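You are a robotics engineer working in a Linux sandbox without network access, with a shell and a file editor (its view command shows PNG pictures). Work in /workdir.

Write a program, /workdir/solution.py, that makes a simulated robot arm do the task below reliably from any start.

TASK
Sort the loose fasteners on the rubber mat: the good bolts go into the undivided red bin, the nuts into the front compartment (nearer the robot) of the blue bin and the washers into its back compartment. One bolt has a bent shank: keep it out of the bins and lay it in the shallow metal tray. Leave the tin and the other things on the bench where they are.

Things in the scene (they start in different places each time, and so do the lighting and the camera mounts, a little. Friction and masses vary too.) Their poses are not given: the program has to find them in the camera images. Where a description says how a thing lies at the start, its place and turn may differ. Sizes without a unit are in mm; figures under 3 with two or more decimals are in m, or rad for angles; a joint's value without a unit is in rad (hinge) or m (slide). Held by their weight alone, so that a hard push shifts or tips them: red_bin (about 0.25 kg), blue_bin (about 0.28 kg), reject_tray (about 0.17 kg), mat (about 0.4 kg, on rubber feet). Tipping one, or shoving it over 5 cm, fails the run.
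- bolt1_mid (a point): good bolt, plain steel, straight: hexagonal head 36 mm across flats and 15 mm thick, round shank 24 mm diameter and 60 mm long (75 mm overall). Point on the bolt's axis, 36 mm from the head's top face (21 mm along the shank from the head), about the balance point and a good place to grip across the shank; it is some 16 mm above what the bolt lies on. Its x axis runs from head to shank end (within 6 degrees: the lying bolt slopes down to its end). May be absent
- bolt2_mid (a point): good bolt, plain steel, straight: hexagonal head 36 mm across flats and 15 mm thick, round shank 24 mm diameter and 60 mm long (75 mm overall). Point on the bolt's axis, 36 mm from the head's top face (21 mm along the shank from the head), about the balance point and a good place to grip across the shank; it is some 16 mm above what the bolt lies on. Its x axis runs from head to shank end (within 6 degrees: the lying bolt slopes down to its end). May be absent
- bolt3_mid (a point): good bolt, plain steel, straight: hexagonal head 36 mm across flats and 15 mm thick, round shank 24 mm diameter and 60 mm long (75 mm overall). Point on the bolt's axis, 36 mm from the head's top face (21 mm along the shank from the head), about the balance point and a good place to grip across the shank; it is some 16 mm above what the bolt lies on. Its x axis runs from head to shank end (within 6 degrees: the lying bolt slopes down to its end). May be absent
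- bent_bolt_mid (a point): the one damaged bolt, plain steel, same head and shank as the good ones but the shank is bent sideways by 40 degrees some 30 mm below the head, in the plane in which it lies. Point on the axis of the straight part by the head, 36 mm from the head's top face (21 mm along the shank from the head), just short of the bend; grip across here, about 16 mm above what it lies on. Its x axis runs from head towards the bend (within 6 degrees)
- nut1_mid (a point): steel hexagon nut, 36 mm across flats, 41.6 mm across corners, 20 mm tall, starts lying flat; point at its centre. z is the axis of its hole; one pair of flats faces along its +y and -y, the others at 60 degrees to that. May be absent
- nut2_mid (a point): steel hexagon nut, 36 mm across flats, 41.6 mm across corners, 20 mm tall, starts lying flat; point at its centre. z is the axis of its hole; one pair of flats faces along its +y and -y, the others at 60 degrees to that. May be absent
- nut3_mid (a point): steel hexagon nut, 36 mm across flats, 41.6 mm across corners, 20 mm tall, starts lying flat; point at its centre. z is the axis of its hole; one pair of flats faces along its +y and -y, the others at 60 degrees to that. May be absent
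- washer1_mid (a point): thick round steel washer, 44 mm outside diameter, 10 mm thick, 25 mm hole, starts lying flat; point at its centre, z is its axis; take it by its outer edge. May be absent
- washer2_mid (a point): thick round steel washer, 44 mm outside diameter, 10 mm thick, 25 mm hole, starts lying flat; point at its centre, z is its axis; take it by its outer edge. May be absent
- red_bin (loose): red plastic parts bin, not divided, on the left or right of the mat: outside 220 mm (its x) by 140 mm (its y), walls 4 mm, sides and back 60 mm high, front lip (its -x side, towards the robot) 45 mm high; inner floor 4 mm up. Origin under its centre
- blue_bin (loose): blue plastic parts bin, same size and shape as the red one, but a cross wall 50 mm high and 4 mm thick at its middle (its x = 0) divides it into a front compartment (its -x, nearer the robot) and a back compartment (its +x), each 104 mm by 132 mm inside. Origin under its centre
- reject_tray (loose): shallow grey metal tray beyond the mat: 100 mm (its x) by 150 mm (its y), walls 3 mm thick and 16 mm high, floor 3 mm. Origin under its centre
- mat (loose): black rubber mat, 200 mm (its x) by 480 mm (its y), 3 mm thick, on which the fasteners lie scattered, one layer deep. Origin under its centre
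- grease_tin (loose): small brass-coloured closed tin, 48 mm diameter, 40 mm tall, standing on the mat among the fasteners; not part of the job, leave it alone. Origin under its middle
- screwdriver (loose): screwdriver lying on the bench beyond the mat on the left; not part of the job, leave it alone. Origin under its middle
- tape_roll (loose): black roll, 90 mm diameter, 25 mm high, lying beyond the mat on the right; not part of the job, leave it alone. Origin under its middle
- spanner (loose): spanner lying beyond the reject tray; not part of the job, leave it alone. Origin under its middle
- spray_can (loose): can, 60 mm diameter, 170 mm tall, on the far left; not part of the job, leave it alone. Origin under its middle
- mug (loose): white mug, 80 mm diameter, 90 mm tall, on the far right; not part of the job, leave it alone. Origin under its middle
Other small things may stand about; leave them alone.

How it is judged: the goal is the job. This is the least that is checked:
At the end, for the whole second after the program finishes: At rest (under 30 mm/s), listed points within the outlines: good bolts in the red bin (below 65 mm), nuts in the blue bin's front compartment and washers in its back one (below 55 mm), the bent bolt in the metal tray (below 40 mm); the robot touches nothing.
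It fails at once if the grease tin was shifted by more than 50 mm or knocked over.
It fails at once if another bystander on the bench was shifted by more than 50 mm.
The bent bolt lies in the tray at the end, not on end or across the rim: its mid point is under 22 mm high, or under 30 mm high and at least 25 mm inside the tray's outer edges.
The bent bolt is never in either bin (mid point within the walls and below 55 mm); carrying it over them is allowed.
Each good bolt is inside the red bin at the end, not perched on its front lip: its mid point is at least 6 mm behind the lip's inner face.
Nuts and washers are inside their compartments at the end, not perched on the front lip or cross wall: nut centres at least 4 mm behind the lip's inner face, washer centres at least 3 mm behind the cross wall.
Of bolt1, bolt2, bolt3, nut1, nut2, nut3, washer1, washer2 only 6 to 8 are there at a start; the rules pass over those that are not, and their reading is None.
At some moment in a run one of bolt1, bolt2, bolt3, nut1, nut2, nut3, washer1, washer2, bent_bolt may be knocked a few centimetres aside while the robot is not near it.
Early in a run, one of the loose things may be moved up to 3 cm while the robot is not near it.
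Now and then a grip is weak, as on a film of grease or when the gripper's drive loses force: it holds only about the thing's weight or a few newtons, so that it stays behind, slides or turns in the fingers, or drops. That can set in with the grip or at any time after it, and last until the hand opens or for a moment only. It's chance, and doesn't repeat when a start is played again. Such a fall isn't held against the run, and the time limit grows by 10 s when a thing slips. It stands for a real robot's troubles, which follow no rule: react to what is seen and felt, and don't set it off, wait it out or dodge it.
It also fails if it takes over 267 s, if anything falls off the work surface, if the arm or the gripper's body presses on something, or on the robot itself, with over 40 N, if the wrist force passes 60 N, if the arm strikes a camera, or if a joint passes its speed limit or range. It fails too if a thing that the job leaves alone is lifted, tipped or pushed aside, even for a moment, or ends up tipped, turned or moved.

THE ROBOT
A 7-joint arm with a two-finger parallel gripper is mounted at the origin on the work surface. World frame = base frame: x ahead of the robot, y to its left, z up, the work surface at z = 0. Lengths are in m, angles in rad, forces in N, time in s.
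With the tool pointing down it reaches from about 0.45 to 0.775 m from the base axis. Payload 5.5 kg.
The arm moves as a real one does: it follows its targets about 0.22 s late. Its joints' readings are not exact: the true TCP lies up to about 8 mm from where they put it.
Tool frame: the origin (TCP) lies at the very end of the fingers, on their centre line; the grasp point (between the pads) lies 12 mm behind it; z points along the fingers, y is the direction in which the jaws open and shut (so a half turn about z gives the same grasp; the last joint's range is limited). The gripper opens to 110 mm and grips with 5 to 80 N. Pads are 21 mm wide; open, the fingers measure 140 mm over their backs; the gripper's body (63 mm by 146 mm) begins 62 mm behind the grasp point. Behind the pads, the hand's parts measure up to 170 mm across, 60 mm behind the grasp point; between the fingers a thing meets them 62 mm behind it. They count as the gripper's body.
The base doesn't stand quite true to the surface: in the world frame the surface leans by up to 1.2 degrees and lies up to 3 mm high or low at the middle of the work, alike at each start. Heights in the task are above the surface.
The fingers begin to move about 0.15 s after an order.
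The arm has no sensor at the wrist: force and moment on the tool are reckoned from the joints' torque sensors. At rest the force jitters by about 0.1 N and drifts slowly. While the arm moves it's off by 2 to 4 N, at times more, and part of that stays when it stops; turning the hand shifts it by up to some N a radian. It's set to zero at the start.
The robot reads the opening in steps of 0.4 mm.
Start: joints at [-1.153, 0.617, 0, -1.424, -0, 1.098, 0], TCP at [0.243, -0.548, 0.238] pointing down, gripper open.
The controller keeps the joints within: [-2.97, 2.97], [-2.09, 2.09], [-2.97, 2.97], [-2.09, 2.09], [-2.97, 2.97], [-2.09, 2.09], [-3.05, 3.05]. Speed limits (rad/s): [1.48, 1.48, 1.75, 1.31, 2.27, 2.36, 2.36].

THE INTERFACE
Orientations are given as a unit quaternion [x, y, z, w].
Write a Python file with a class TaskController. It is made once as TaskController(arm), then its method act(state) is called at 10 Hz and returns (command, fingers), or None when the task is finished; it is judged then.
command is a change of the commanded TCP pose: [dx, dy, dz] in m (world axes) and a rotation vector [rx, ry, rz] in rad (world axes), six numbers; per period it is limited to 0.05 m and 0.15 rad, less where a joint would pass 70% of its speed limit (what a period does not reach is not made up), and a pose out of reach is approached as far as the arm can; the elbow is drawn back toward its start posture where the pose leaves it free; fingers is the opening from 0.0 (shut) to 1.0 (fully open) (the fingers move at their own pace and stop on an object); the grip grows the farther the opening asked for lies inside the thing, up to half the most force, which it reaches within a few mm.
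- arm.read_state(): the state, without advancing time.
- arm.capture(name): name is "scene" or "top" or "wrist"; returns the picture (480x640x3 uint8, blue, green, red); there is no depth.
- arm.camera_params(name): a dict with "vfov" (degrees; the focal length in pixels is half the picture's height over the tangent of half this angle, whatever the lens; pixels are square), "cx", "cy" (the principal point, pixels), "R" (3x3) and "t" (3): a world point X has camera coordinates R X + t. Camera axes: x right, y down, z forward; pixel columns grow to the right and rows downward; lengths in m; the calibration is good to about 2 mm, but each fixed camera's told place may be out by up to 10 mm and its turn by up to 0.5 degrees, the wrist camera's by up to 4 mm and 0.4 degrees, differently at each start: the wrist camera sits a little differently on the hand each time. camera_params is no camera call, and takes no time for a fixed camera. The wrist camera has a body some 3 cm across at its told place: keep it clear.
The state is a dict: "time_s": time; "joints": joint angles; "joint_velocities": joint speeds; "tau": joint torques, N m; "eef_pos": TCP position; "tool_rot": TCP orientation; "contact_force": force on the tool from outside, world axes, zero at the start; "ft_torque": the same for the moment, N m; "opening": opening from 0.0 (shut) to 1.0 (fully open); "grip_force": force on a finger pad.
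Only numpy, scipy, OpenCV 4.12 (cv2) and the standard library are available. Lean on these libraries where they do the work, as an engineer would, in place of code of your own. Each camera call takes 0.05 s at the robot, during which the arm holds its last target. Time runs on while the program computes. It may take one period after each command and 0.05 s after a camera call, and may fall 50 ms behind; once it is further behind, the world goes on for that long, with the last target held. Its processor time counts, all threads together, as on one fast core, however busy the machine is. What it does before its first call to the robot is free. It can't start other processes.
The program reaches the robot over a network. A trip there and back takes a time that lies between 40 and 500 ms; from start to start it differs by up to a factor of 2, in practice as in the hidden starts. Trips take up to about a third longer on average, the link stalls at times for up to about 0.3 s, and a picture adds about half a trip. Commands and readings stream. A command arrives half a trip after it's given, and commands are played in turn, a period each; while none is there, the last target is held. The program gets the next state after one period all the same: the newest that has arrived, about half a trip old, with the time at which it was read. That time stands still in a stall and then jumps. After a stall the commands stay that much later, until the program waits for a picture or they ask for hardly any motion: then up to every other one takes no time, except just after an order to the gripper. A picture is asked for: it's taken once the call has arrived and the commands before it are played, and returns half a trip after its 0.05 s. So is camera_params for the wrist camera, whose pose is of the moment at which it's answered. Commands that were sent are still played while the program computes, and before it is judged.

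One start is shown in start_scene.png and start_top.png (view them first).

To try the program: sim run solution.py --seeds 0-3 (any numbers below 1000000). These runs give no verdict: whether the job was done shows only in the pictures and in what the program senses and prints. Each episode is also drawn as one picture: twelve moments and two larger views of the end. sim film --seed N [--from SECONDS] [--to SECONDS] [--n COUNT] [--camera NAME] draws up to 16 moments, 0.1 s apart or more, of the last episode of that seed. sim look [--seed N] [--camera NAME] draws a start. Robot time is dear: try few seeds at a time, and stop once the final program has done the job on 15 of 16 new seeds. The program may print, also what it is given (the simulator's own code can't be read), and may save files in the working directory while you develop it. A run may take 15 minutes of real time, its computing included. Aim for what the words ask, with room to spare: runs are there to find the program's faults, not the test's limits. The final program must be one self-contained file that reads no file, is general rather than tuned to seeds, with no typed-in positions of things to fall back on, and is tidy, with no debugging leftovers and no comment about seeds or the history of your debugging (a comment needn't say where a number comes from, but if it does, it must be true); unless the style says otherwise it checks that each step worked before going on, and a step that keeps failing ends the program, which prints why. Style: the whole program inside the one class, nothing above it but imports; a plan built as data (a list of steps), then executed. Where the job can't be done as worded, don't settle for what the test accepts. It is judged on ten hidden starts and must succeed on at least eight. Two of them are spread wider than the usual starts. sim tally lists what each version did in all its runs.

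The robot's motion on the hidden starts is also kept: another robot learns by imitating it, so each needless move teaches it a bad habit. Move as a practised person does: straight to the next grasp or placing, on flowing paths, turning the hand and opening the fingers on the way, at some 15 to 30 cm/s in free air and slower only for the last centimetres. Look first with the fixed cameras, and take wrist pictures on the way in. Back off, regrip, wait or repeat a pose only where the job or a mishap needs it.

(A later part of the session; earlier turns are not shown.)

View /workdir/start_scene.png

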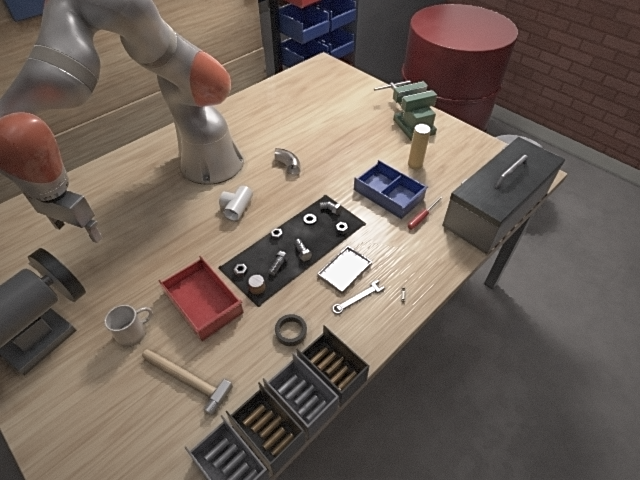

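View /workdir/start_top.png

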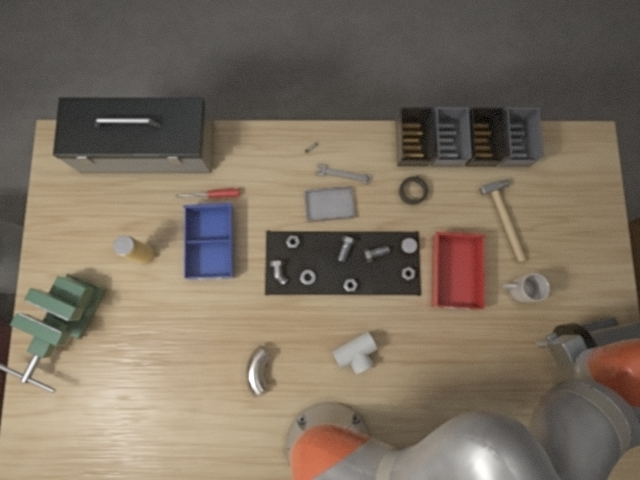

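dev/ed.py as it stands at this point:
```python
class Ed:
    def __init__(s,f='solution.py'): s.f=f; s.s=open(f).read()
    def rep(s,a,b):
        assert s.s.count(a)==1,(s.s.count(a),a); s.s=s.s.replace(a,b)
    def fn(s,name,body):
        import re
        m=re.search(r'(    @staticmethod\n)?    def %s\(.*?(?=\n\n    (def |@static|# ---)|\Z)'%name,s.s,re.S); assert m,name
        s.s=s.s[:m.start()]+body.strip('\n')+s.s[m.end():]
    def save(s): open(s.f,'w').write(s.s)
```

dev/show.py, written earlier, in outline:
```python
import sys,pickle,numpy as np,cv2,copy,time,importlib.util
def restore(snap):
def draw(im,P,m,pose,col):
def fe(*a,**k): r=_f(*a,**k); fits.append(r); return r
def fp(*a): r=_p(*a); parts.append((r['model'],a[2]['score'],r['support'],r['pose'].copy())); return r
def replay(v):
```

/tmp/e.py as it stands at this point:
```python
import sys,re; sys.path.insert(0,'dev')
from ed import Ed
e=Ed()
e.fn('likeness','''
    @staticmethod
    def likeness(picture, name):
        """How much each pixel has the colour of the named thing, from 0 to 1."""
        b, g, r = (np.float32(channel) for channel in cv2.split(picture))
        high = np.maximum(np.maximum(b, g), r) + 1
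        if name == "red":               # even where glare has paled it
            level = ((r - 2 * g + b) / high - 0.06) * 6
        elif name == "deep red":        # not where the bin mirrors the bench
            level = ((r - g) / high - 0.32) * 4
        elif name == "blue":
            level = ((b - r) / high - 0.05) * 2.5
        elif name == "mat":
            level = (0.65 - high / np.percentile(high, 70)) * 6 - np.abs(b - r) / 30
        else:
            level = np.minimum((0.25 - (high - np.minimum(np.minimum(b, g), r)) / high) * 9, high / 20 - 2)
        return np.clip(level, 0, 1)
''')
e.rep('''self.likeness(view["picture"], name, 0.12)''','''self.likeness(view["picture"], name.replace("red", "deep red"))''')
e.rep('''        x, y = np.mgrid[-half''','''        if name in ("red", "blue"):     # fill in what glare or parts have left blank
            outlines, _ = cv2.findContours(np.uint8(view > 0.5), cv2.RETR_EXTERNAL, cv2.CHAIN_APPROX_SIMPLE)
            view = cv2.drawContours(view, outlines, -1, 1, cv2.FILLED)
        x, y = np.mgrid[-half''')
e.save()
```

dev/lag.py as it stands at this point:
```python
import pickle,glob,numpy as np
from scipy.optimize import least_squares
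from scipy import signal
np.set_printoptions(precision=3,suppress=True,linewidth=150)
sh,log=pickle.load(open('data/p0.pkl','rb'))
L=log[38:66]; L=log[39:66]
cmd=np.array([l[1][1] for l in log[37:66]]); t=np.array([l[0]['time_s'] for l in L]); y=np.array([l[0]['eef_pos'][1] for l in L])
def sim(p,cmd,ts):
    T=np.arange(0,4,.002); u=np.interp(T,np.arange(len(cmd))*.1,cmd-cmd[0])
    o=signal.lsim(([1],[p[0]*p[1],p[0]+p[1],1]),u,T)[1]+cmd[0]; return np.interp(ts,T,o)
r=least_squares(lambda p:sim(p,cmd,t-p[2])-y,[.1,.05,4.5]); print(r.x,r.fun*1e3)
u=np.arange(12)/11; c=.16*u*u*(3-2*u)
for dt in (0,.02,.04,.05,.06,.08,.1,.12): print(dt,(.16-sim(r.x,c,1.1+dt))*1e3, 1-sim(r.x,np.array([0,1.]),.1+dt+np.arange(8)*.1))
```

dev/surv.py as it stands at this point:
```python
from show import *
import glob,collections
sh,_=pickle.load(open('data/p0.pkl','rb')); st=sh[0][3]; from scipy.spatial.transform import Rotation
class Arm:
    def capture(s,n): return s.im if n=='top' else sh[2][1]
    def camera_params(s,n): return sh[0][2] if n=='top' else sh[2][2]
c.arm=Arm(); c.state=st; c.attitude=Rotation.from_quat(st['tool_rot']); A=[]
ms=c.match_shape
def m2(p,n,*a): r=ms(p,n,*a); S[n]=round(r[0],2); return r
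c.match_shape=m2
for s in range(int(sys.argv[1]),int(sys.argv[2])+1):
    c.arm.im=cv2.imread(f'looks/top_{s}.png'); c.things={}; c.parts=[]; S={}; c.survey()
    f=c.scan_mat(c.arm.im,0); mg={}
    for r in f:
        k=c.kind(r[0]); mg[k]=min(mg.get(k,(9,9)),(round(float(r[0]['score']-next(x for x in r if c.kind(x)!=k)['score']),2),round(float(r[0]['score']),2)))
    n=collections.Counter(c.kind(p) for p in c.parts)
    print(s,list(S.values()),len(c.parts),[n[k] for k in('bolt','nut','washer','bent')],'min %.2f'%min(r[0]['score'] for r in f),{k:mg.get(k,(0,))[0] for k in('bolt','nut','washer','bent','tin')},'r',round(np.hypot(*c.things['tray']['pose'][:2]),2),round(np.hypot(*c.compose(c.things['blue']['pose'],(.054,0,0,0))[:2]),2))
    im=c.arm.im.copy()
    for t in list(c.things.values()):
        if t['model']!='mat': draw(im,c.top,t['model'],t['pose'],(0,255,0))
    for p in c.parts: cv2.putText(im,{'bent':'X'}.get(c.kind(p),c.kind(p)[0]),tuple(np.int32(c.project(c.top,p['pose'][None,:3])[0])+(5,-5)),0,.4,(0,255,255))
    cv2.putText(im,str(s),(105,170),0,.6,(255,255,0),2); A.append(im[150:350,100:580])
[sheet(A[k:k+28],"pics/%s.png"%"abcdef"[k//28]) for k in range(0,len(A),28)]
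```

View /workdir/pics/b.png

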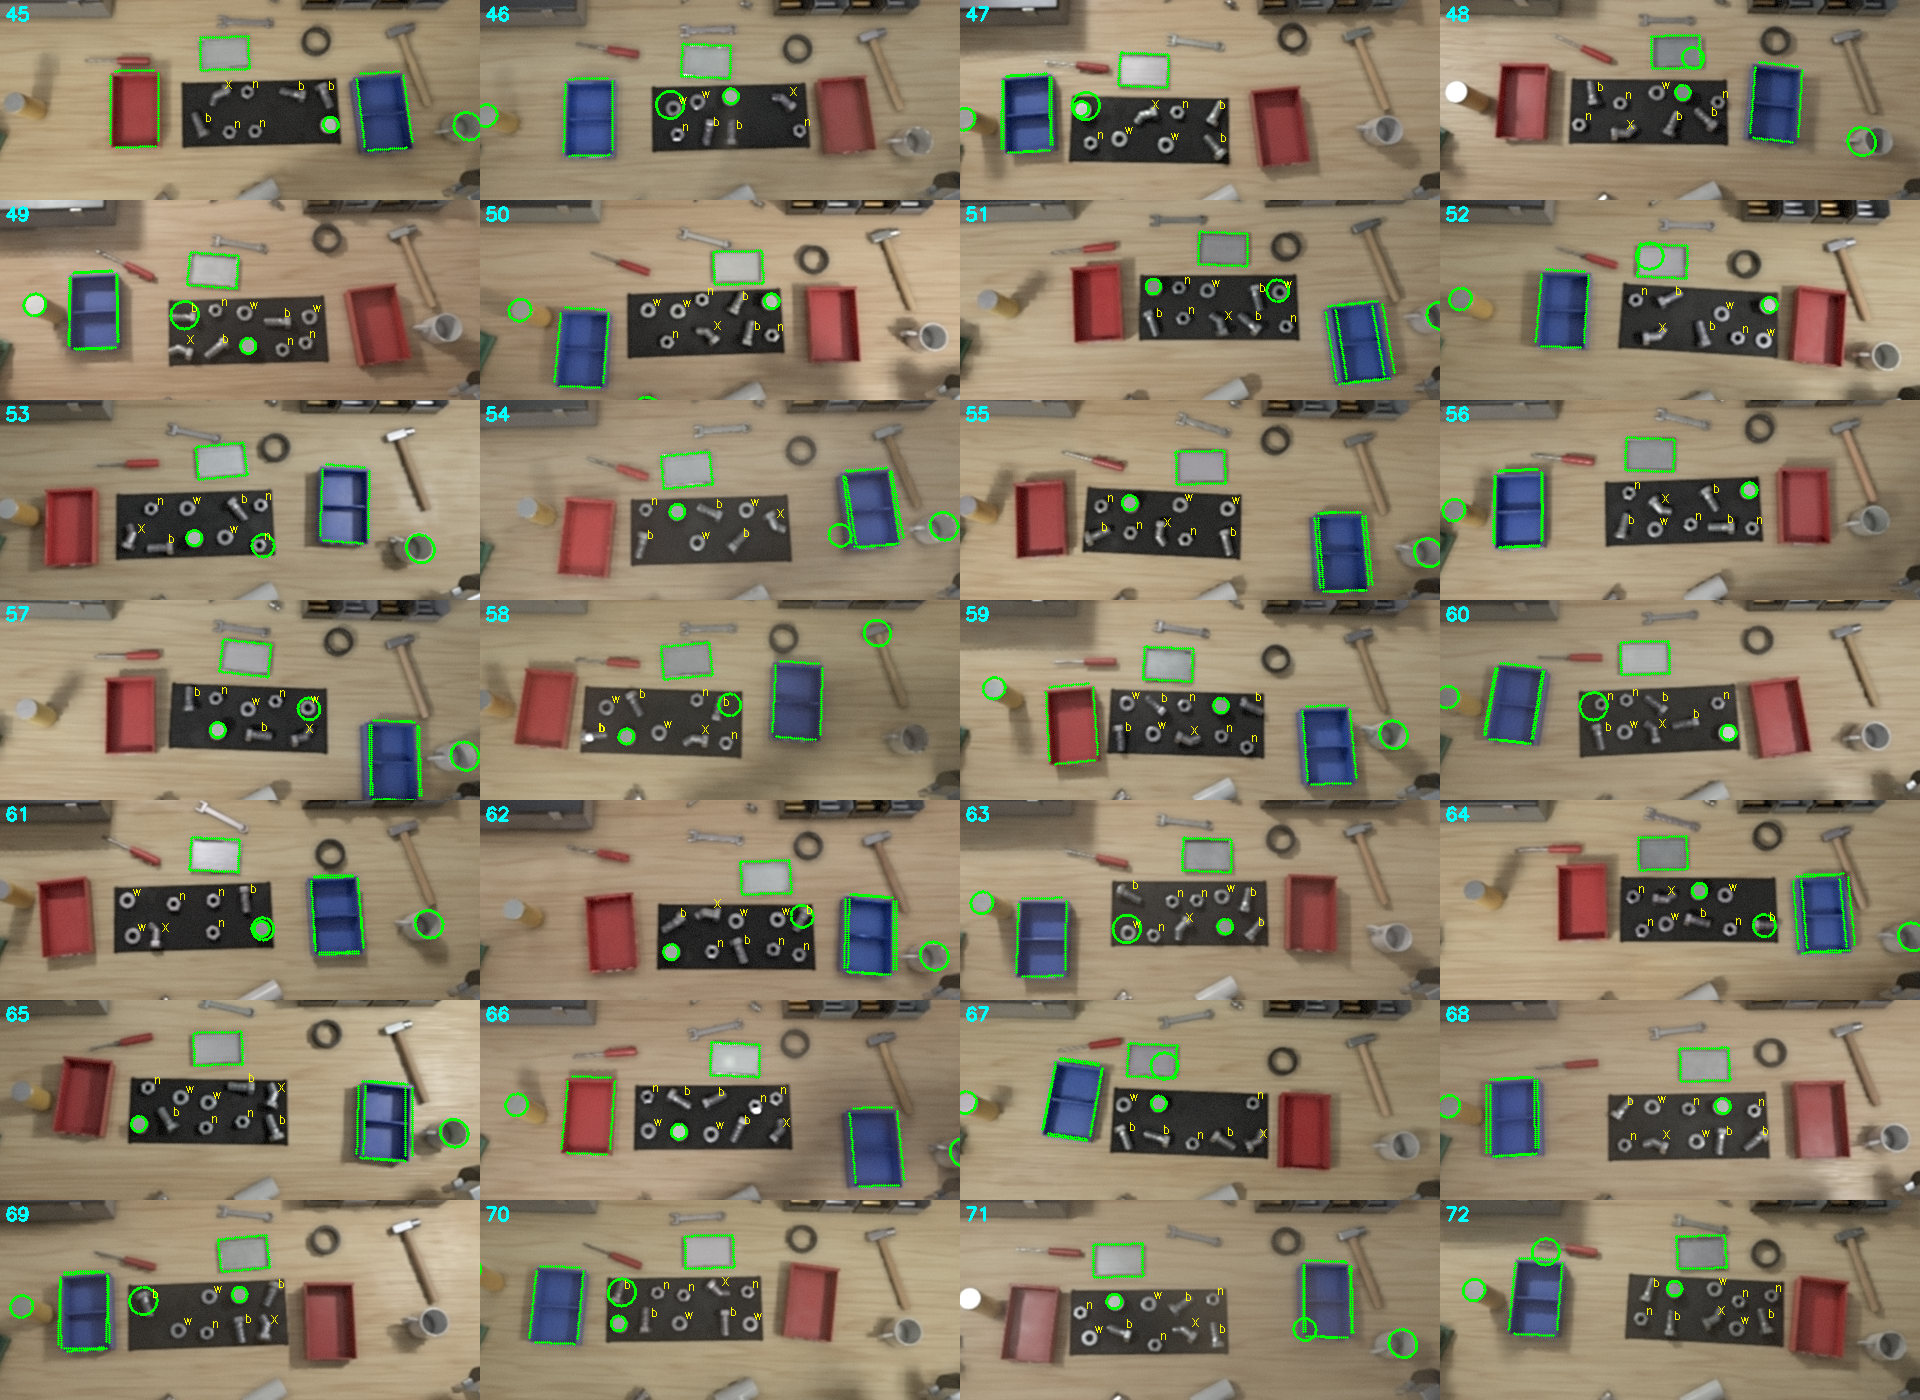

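```bash
cd /workdir && export OPENBLAS_NUM_THREADS=1; cat > /tmp/e.py <<'E'
import sys,re; sys.path.insert(0,'dev')
from ed import Ed
e=Ed()
e.rep('level = ((r - 2 * g + b) / high - 0.06) * 6','level = ((r - g - np.abs(g - b)) / high - 0.06) * 6')
e.save()
E
python3 /tmp/e.py; python3 dev/surv.py 17 100 > /tmp/s.txt; python3 - <<'E'
import re,numpy as np
R=[l for l in open('/tmp/s.txt')]
S=np.array([eval(re.search(r'\[.*?\]',l).group()) for l in R]); print(np.sort(S,0)[:5]); print(S.argsort(0)[:5]+17)
for l in R:
    n=eval(re.findall(r'\[.*?\]',l)[1]); 
    if not(7<=sum(n)<=9) or n[0]>3 or n[1]>3 or n[2]>2 or float(re.search(r'min (\S+)',l).group(1))<.7: print(l[:140].strip())
E
```

View /workdir/pics/b.png

View /workdir/pics/c.png

View /workdir/pics/a.png

```text
[[0.63 0.49 0.48 0.4  0.05 0.22]
 [0.65 0.5  0.59 0.45 0.07 0.33]
 [0.73 0.5  0.63 0.45 0.32 0.35]
 [0.73 0.5  0.63 0.51 0.42 0.4 ]
 [0.73 0.5  0.65 0.52 0.45 0.4 ]]
[[79 49 98 41 87 79]
 [71 31 51 39 45 19]
 [25 65 91 54 76 58]
 [34 37 64 25 78 69]
 [41 89 57 53 48 81]]
34 [0.73, 0.65, 0.88, 0.86, 0.87, 0.57] 8 [2, 3, 2, 1] min 0.64 {'bolt': 0.02, 'nut': 0.15, 'washer': 0.23, 'bent': 0.03, 'tin': 0.27} r 0.6
41 [0.73, 0.64, 0.85, 0.4, 0.86, 0.67] 8 [2, 3, 2, 1] min 0.67 {'bolt': 0.06, 'nut': 0.16, 'washer': 0.21, 'bent': 0.04, 'tin': 0.26} r 0.72
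44 [0.81, 0.51, 0.86, 0.73, 0.82, 0.67] 9 [3, 3, 2, 1] min 0.68 {'bolt': 0.11, 'nut': 0.08, 'washer': 0.26, 'bent': 0.1, 'tin': 0.08} r 0.71
58 [0.78, 0.51, 0.9, 0.65, 0.84, 0.35] 9 [4, 2, 2, 1] min 0.74 {'bolt': 0.02, 'nut': 0.11, 'washer': 0.28, 'bent': 0.08, 'tin': 0.0} r 0.69
65 [0.76, 0.5, 0.67, 0.77, 0.86, 0.49] 9 [3, 3, 2, 1] min 0.64 {'bolt': 0.11, 'nut': 0.08, 'washer': 0.26, 'bent': 0.08, 'tin': 0.25} r 0.73
79 [0.63, 0.56, 0.87, 0.68, 0.9, 0.22] 6 [1, 3, 1, 1] min 0.70 {'bolt': 0.02, 'nut': 0.06, 'washer': 0.28, 'bent': 0.05, 'tin': 0.26} r 0.68
81 [0.83, 0.59, 0.85, 0.71, 0.87, 0.4] 8 [3, 2, 2, 1] min 0.69 {'bolt': 0.01, 'nut': 0.1, 'washer': 0.27, 'bent': 0.05, 'tin': 0.25} r 0.69
85 [0.76, 0.52, 0.91, 0.74, 0.87, 0.66] 9 [3, 3, 2, 1] min 0.69 {'bolt': 0.01, 'nut': 0.13, 'washer': 0.25, 'bent': 0.04, 'tin': 0.25} r 0.7
```

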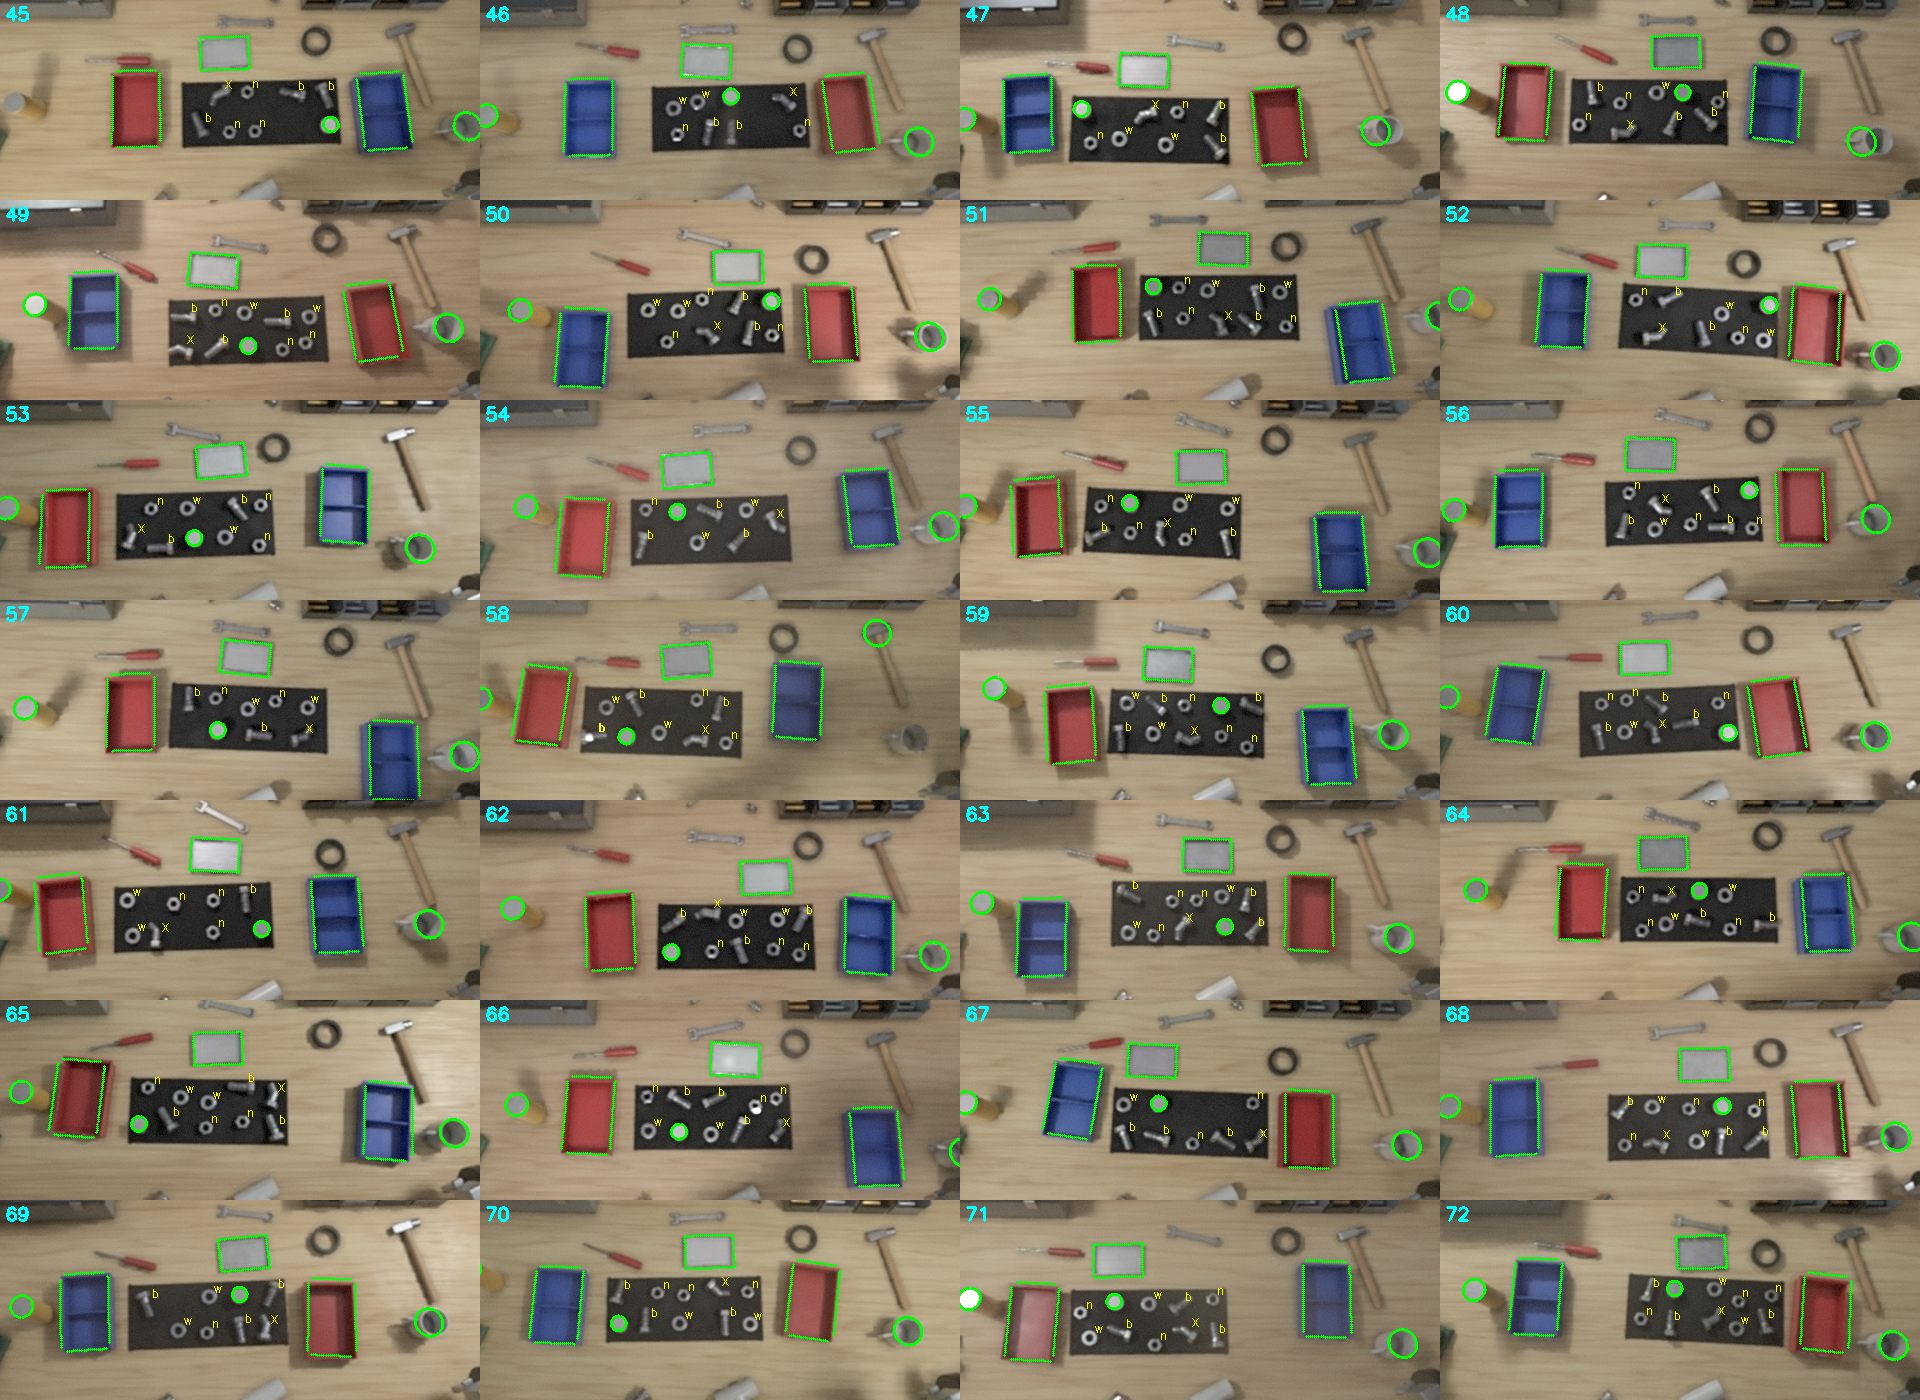

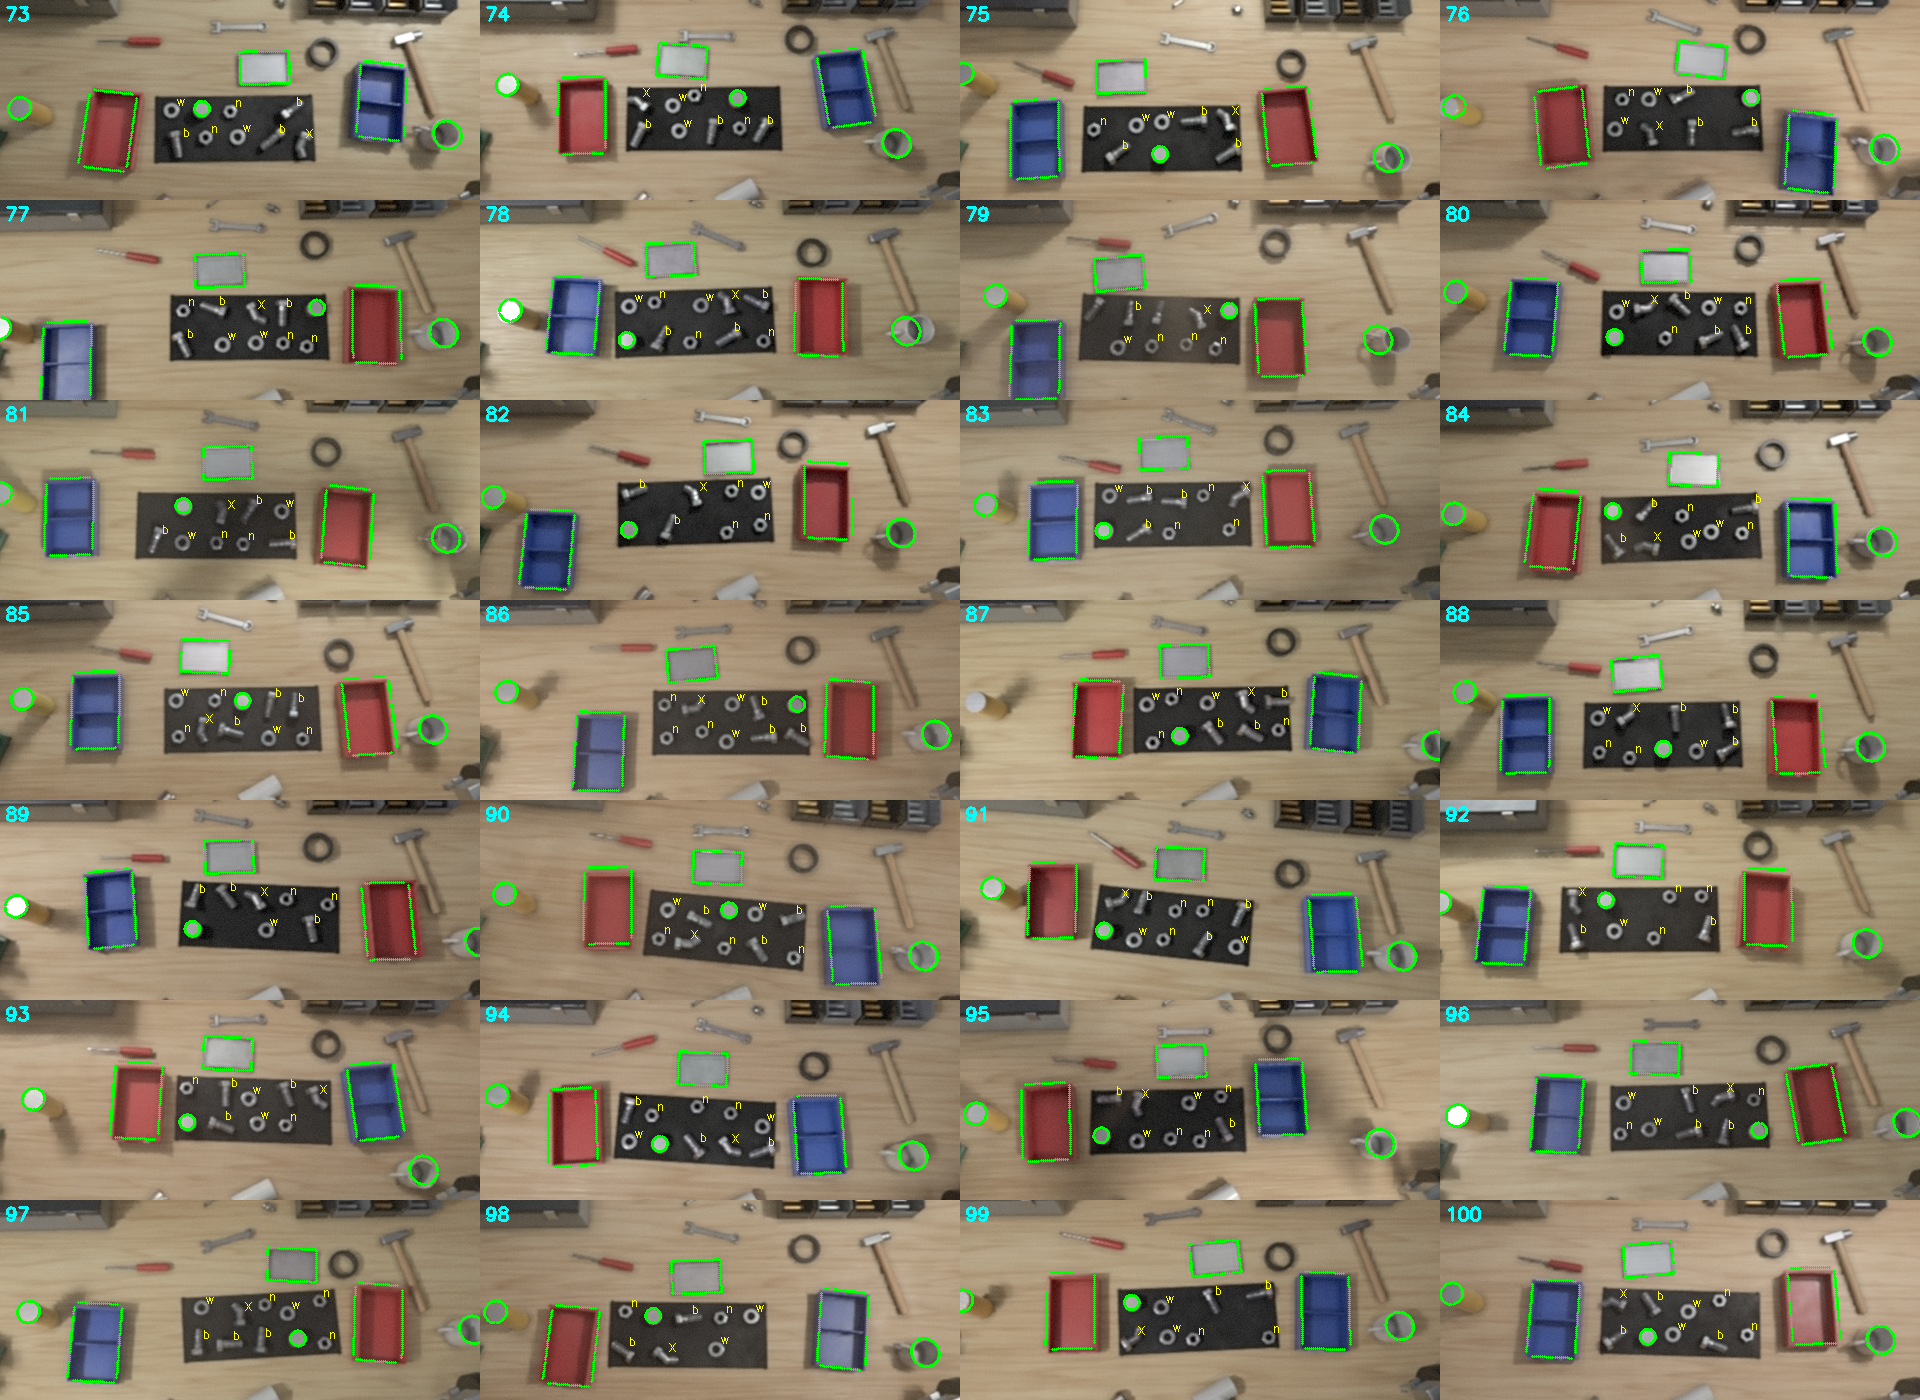

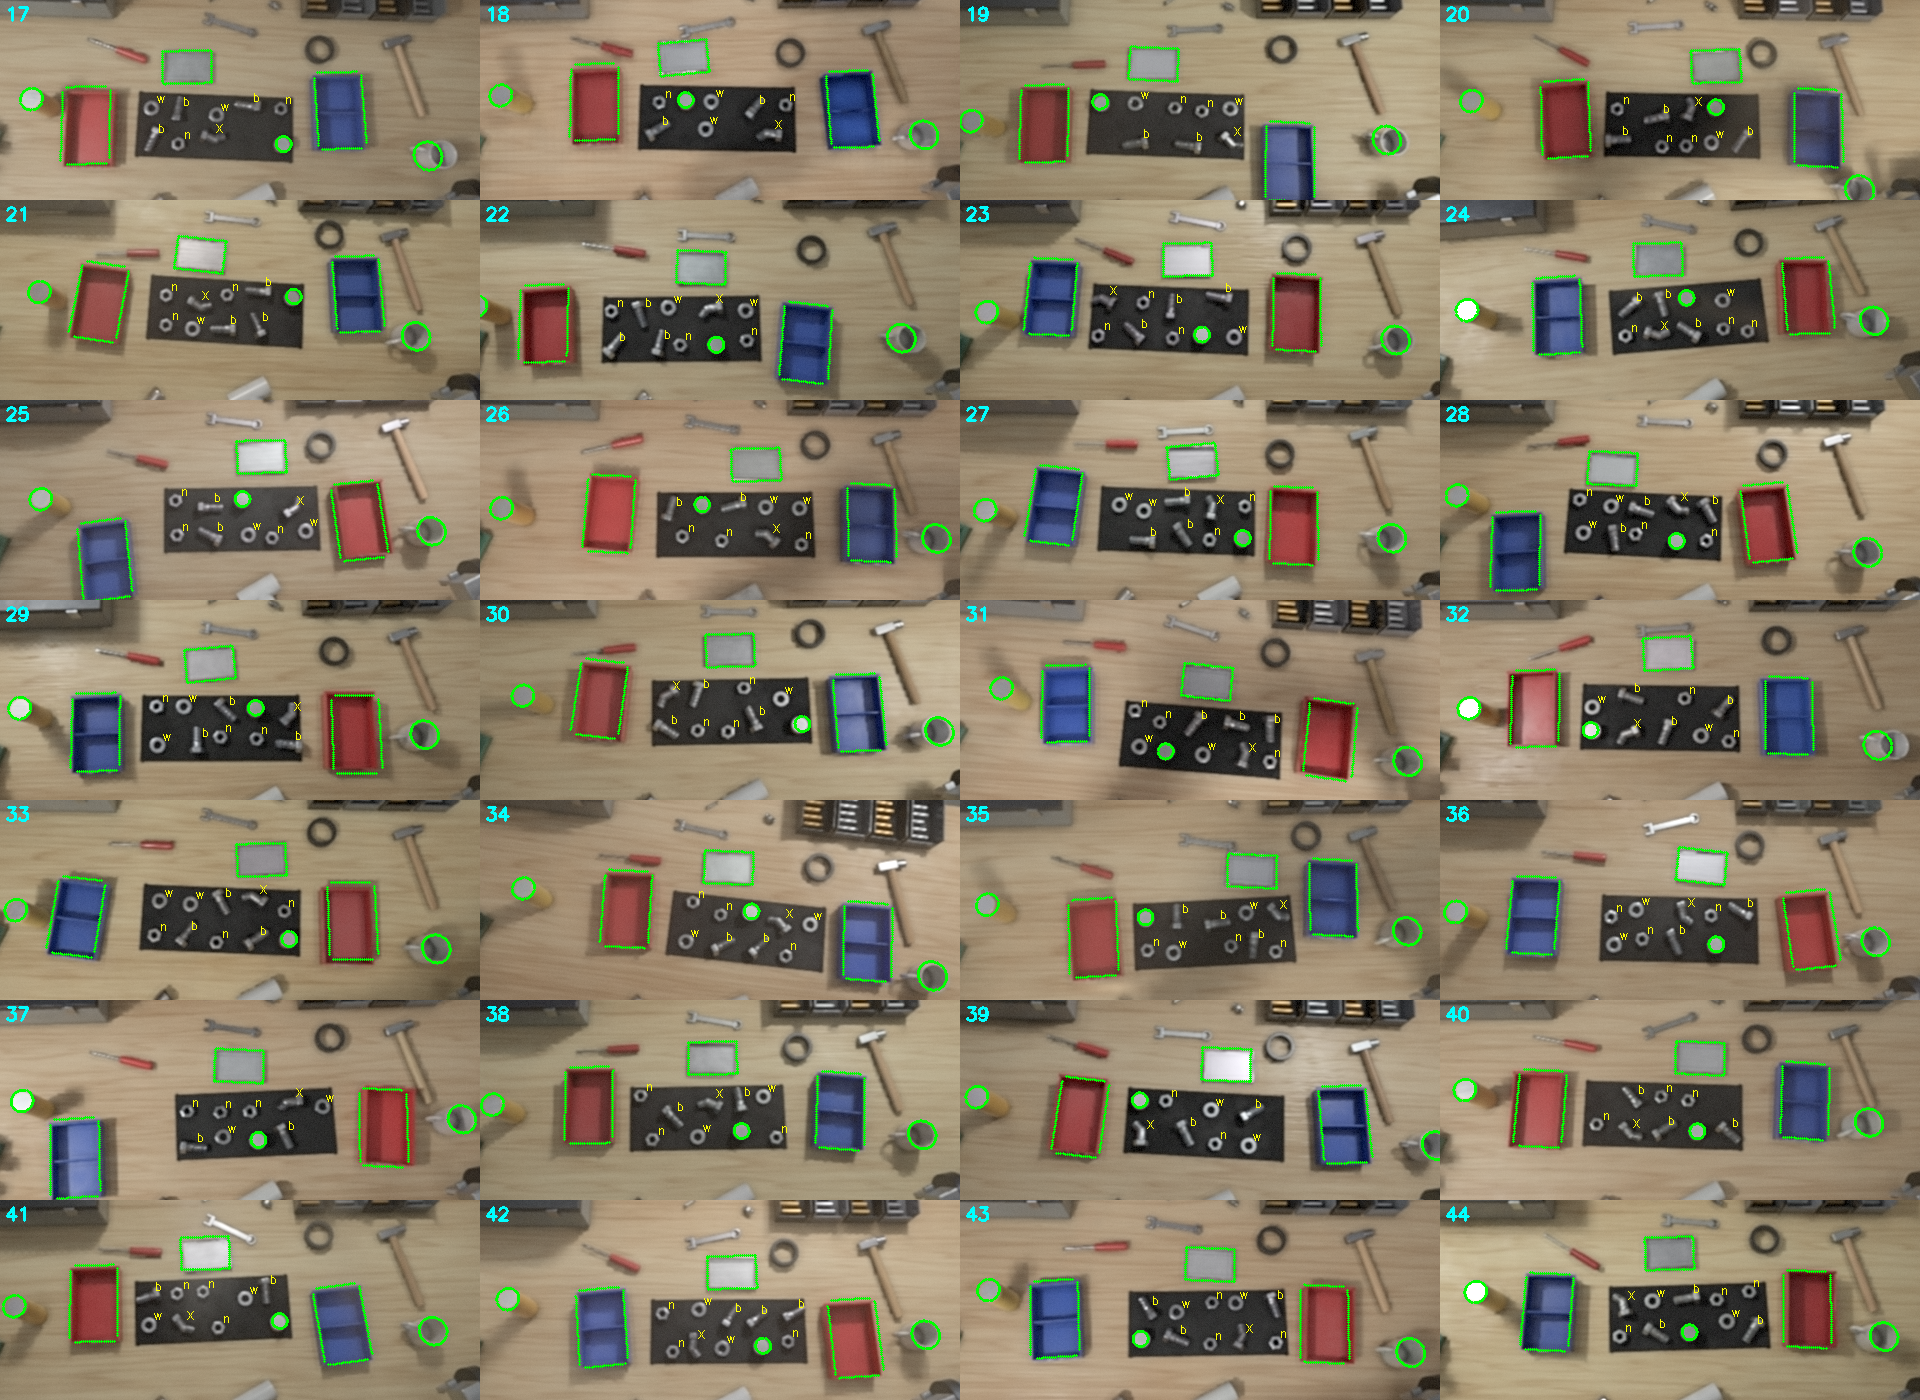

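```bash
cd /workdir && export OPENBLAS_NUM_THREADS=1; cat > dev/surv2.py <<'E'
from show import *
sh,_=pickle.load(open('data/p0.pkl','rb')); st=sh[0][3]; from scipy.spatial.transform import Rotation
class Arm:
    def capture(s,n): return s.im if n=='top' else sh[2][1]
    def camera_params(s,n): return sh[0][2] if n=='top' else sh[2][2]
c.arm=Arm(); c.state=st; c.attitude=Rotation.from_quat(st['tool_rot']); A=[]; mp=c.match_parts; M=[]
def m2(*a): r=mp(*a); M.append((a,r)); return r
c.match_parts=m2; allsc=[]; mg=[]
for s in range(1,101):
    c.arm.im=cv2.imread(f'looks/top_{s}.png'); c.things={}; c.parts=[]; c.survey(); (steel,corner,area),r=M[-1]
    allsc+=[(round(float(x[0]['score']),2),s) for x in r]
    import collections; n=collections.Counter(c.kind(p) for p in c.parts)
    if not(7<=len(c.parts)<=9) or n['bolt']>3 or n['nut']>3 or n['washer']>2: print('BAD',s,dict(n))
    g=('bolt','nut','washer'); dd=sorted((c.reading(x,'bent')['score']-c.reading(x,*g)['score'] for x in r if x[0]['score']>.6),reverse=True); mg.append((round(float(dd[0]-dd[1]),3),s))
    if s in (79,34,65,41,81,85,58,35,44,96,42,37):
        v=c.rectify(c.arm.im,c.top_camera(),corner,steel.shape,c.CELL); m=cv2.cvtColor(np.uint8(255*steel),cv2.COLOR_GRAY2BGR); x=cv2.resize(np.vstack([v[20:-20],m[20:-20]]),(500,440)); k=500/steel.shape[1]; ky=220/(steel.shape[0]-40)
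        for q in r: u=(q[0]['pose'][:2]-corner[:2])/c.CELL; cv2.putText(x,'%s%.0f'%(q[0]['model'][:2],100*q[0]['score']),(int(u[1]*k)+8,int((u[0]-20)*ky)+210),0,.4,(0,255,255))
        cv2.putText(x,str(s),(3,20),0,.6,(255,255,0),2); A.append(x)
print(sorted(allsc)[:45]); print(sorted(mg)[:8]); sheet(A)
E
python3 dev/surv2.py
```

View /workdir/pics/a.png

```text
BAD 58 {'bent': 1, 'nut': 2, 'washer': 2, 'bolt': 4}
BAD 79 {'bent': 1, 'nut': 3, 'washer': 1, 'bolt': 1}
[(0.45, 72), (0.46, 29), (0.46, 29), (0.46, 36), (0.46, 46), (0.46, 71), (0.46, 74), (0.46, 84), (0.47, 21), (0.47, 41), (0.47, 48), (0.47, 53), (0.47, 59), (0.47, 89), (0.47, 89), (0.48, 21), (0.48, 46), (0.48, 47), (0.48, 73), (0.48, 95), (0.49, 7), (0.49, 21), (0.49, 63), (0.49, 82), (0.5, 14), (0.5, 61), (0.51, 7), (0.51, 34), (0.51, 39), (0.51, 57), (0.52, 39), (0.52, 53), (0.55, 7), (0.55, 41), (0.58, 79), (0.62, 79), (0.64, 34), (0.67, 41), (0.69, 81), (0.69, 85), (0.7, 79), (0.7, 81), (0.7, 85), (0.7, 85), (0.71, 34)]
[(0.033, 96), (0.04, 10), (0.049, 85), (0.053, 34), (0.057, 42), (0.058, 81), (0.063, 37), (0.063, 79)]
```

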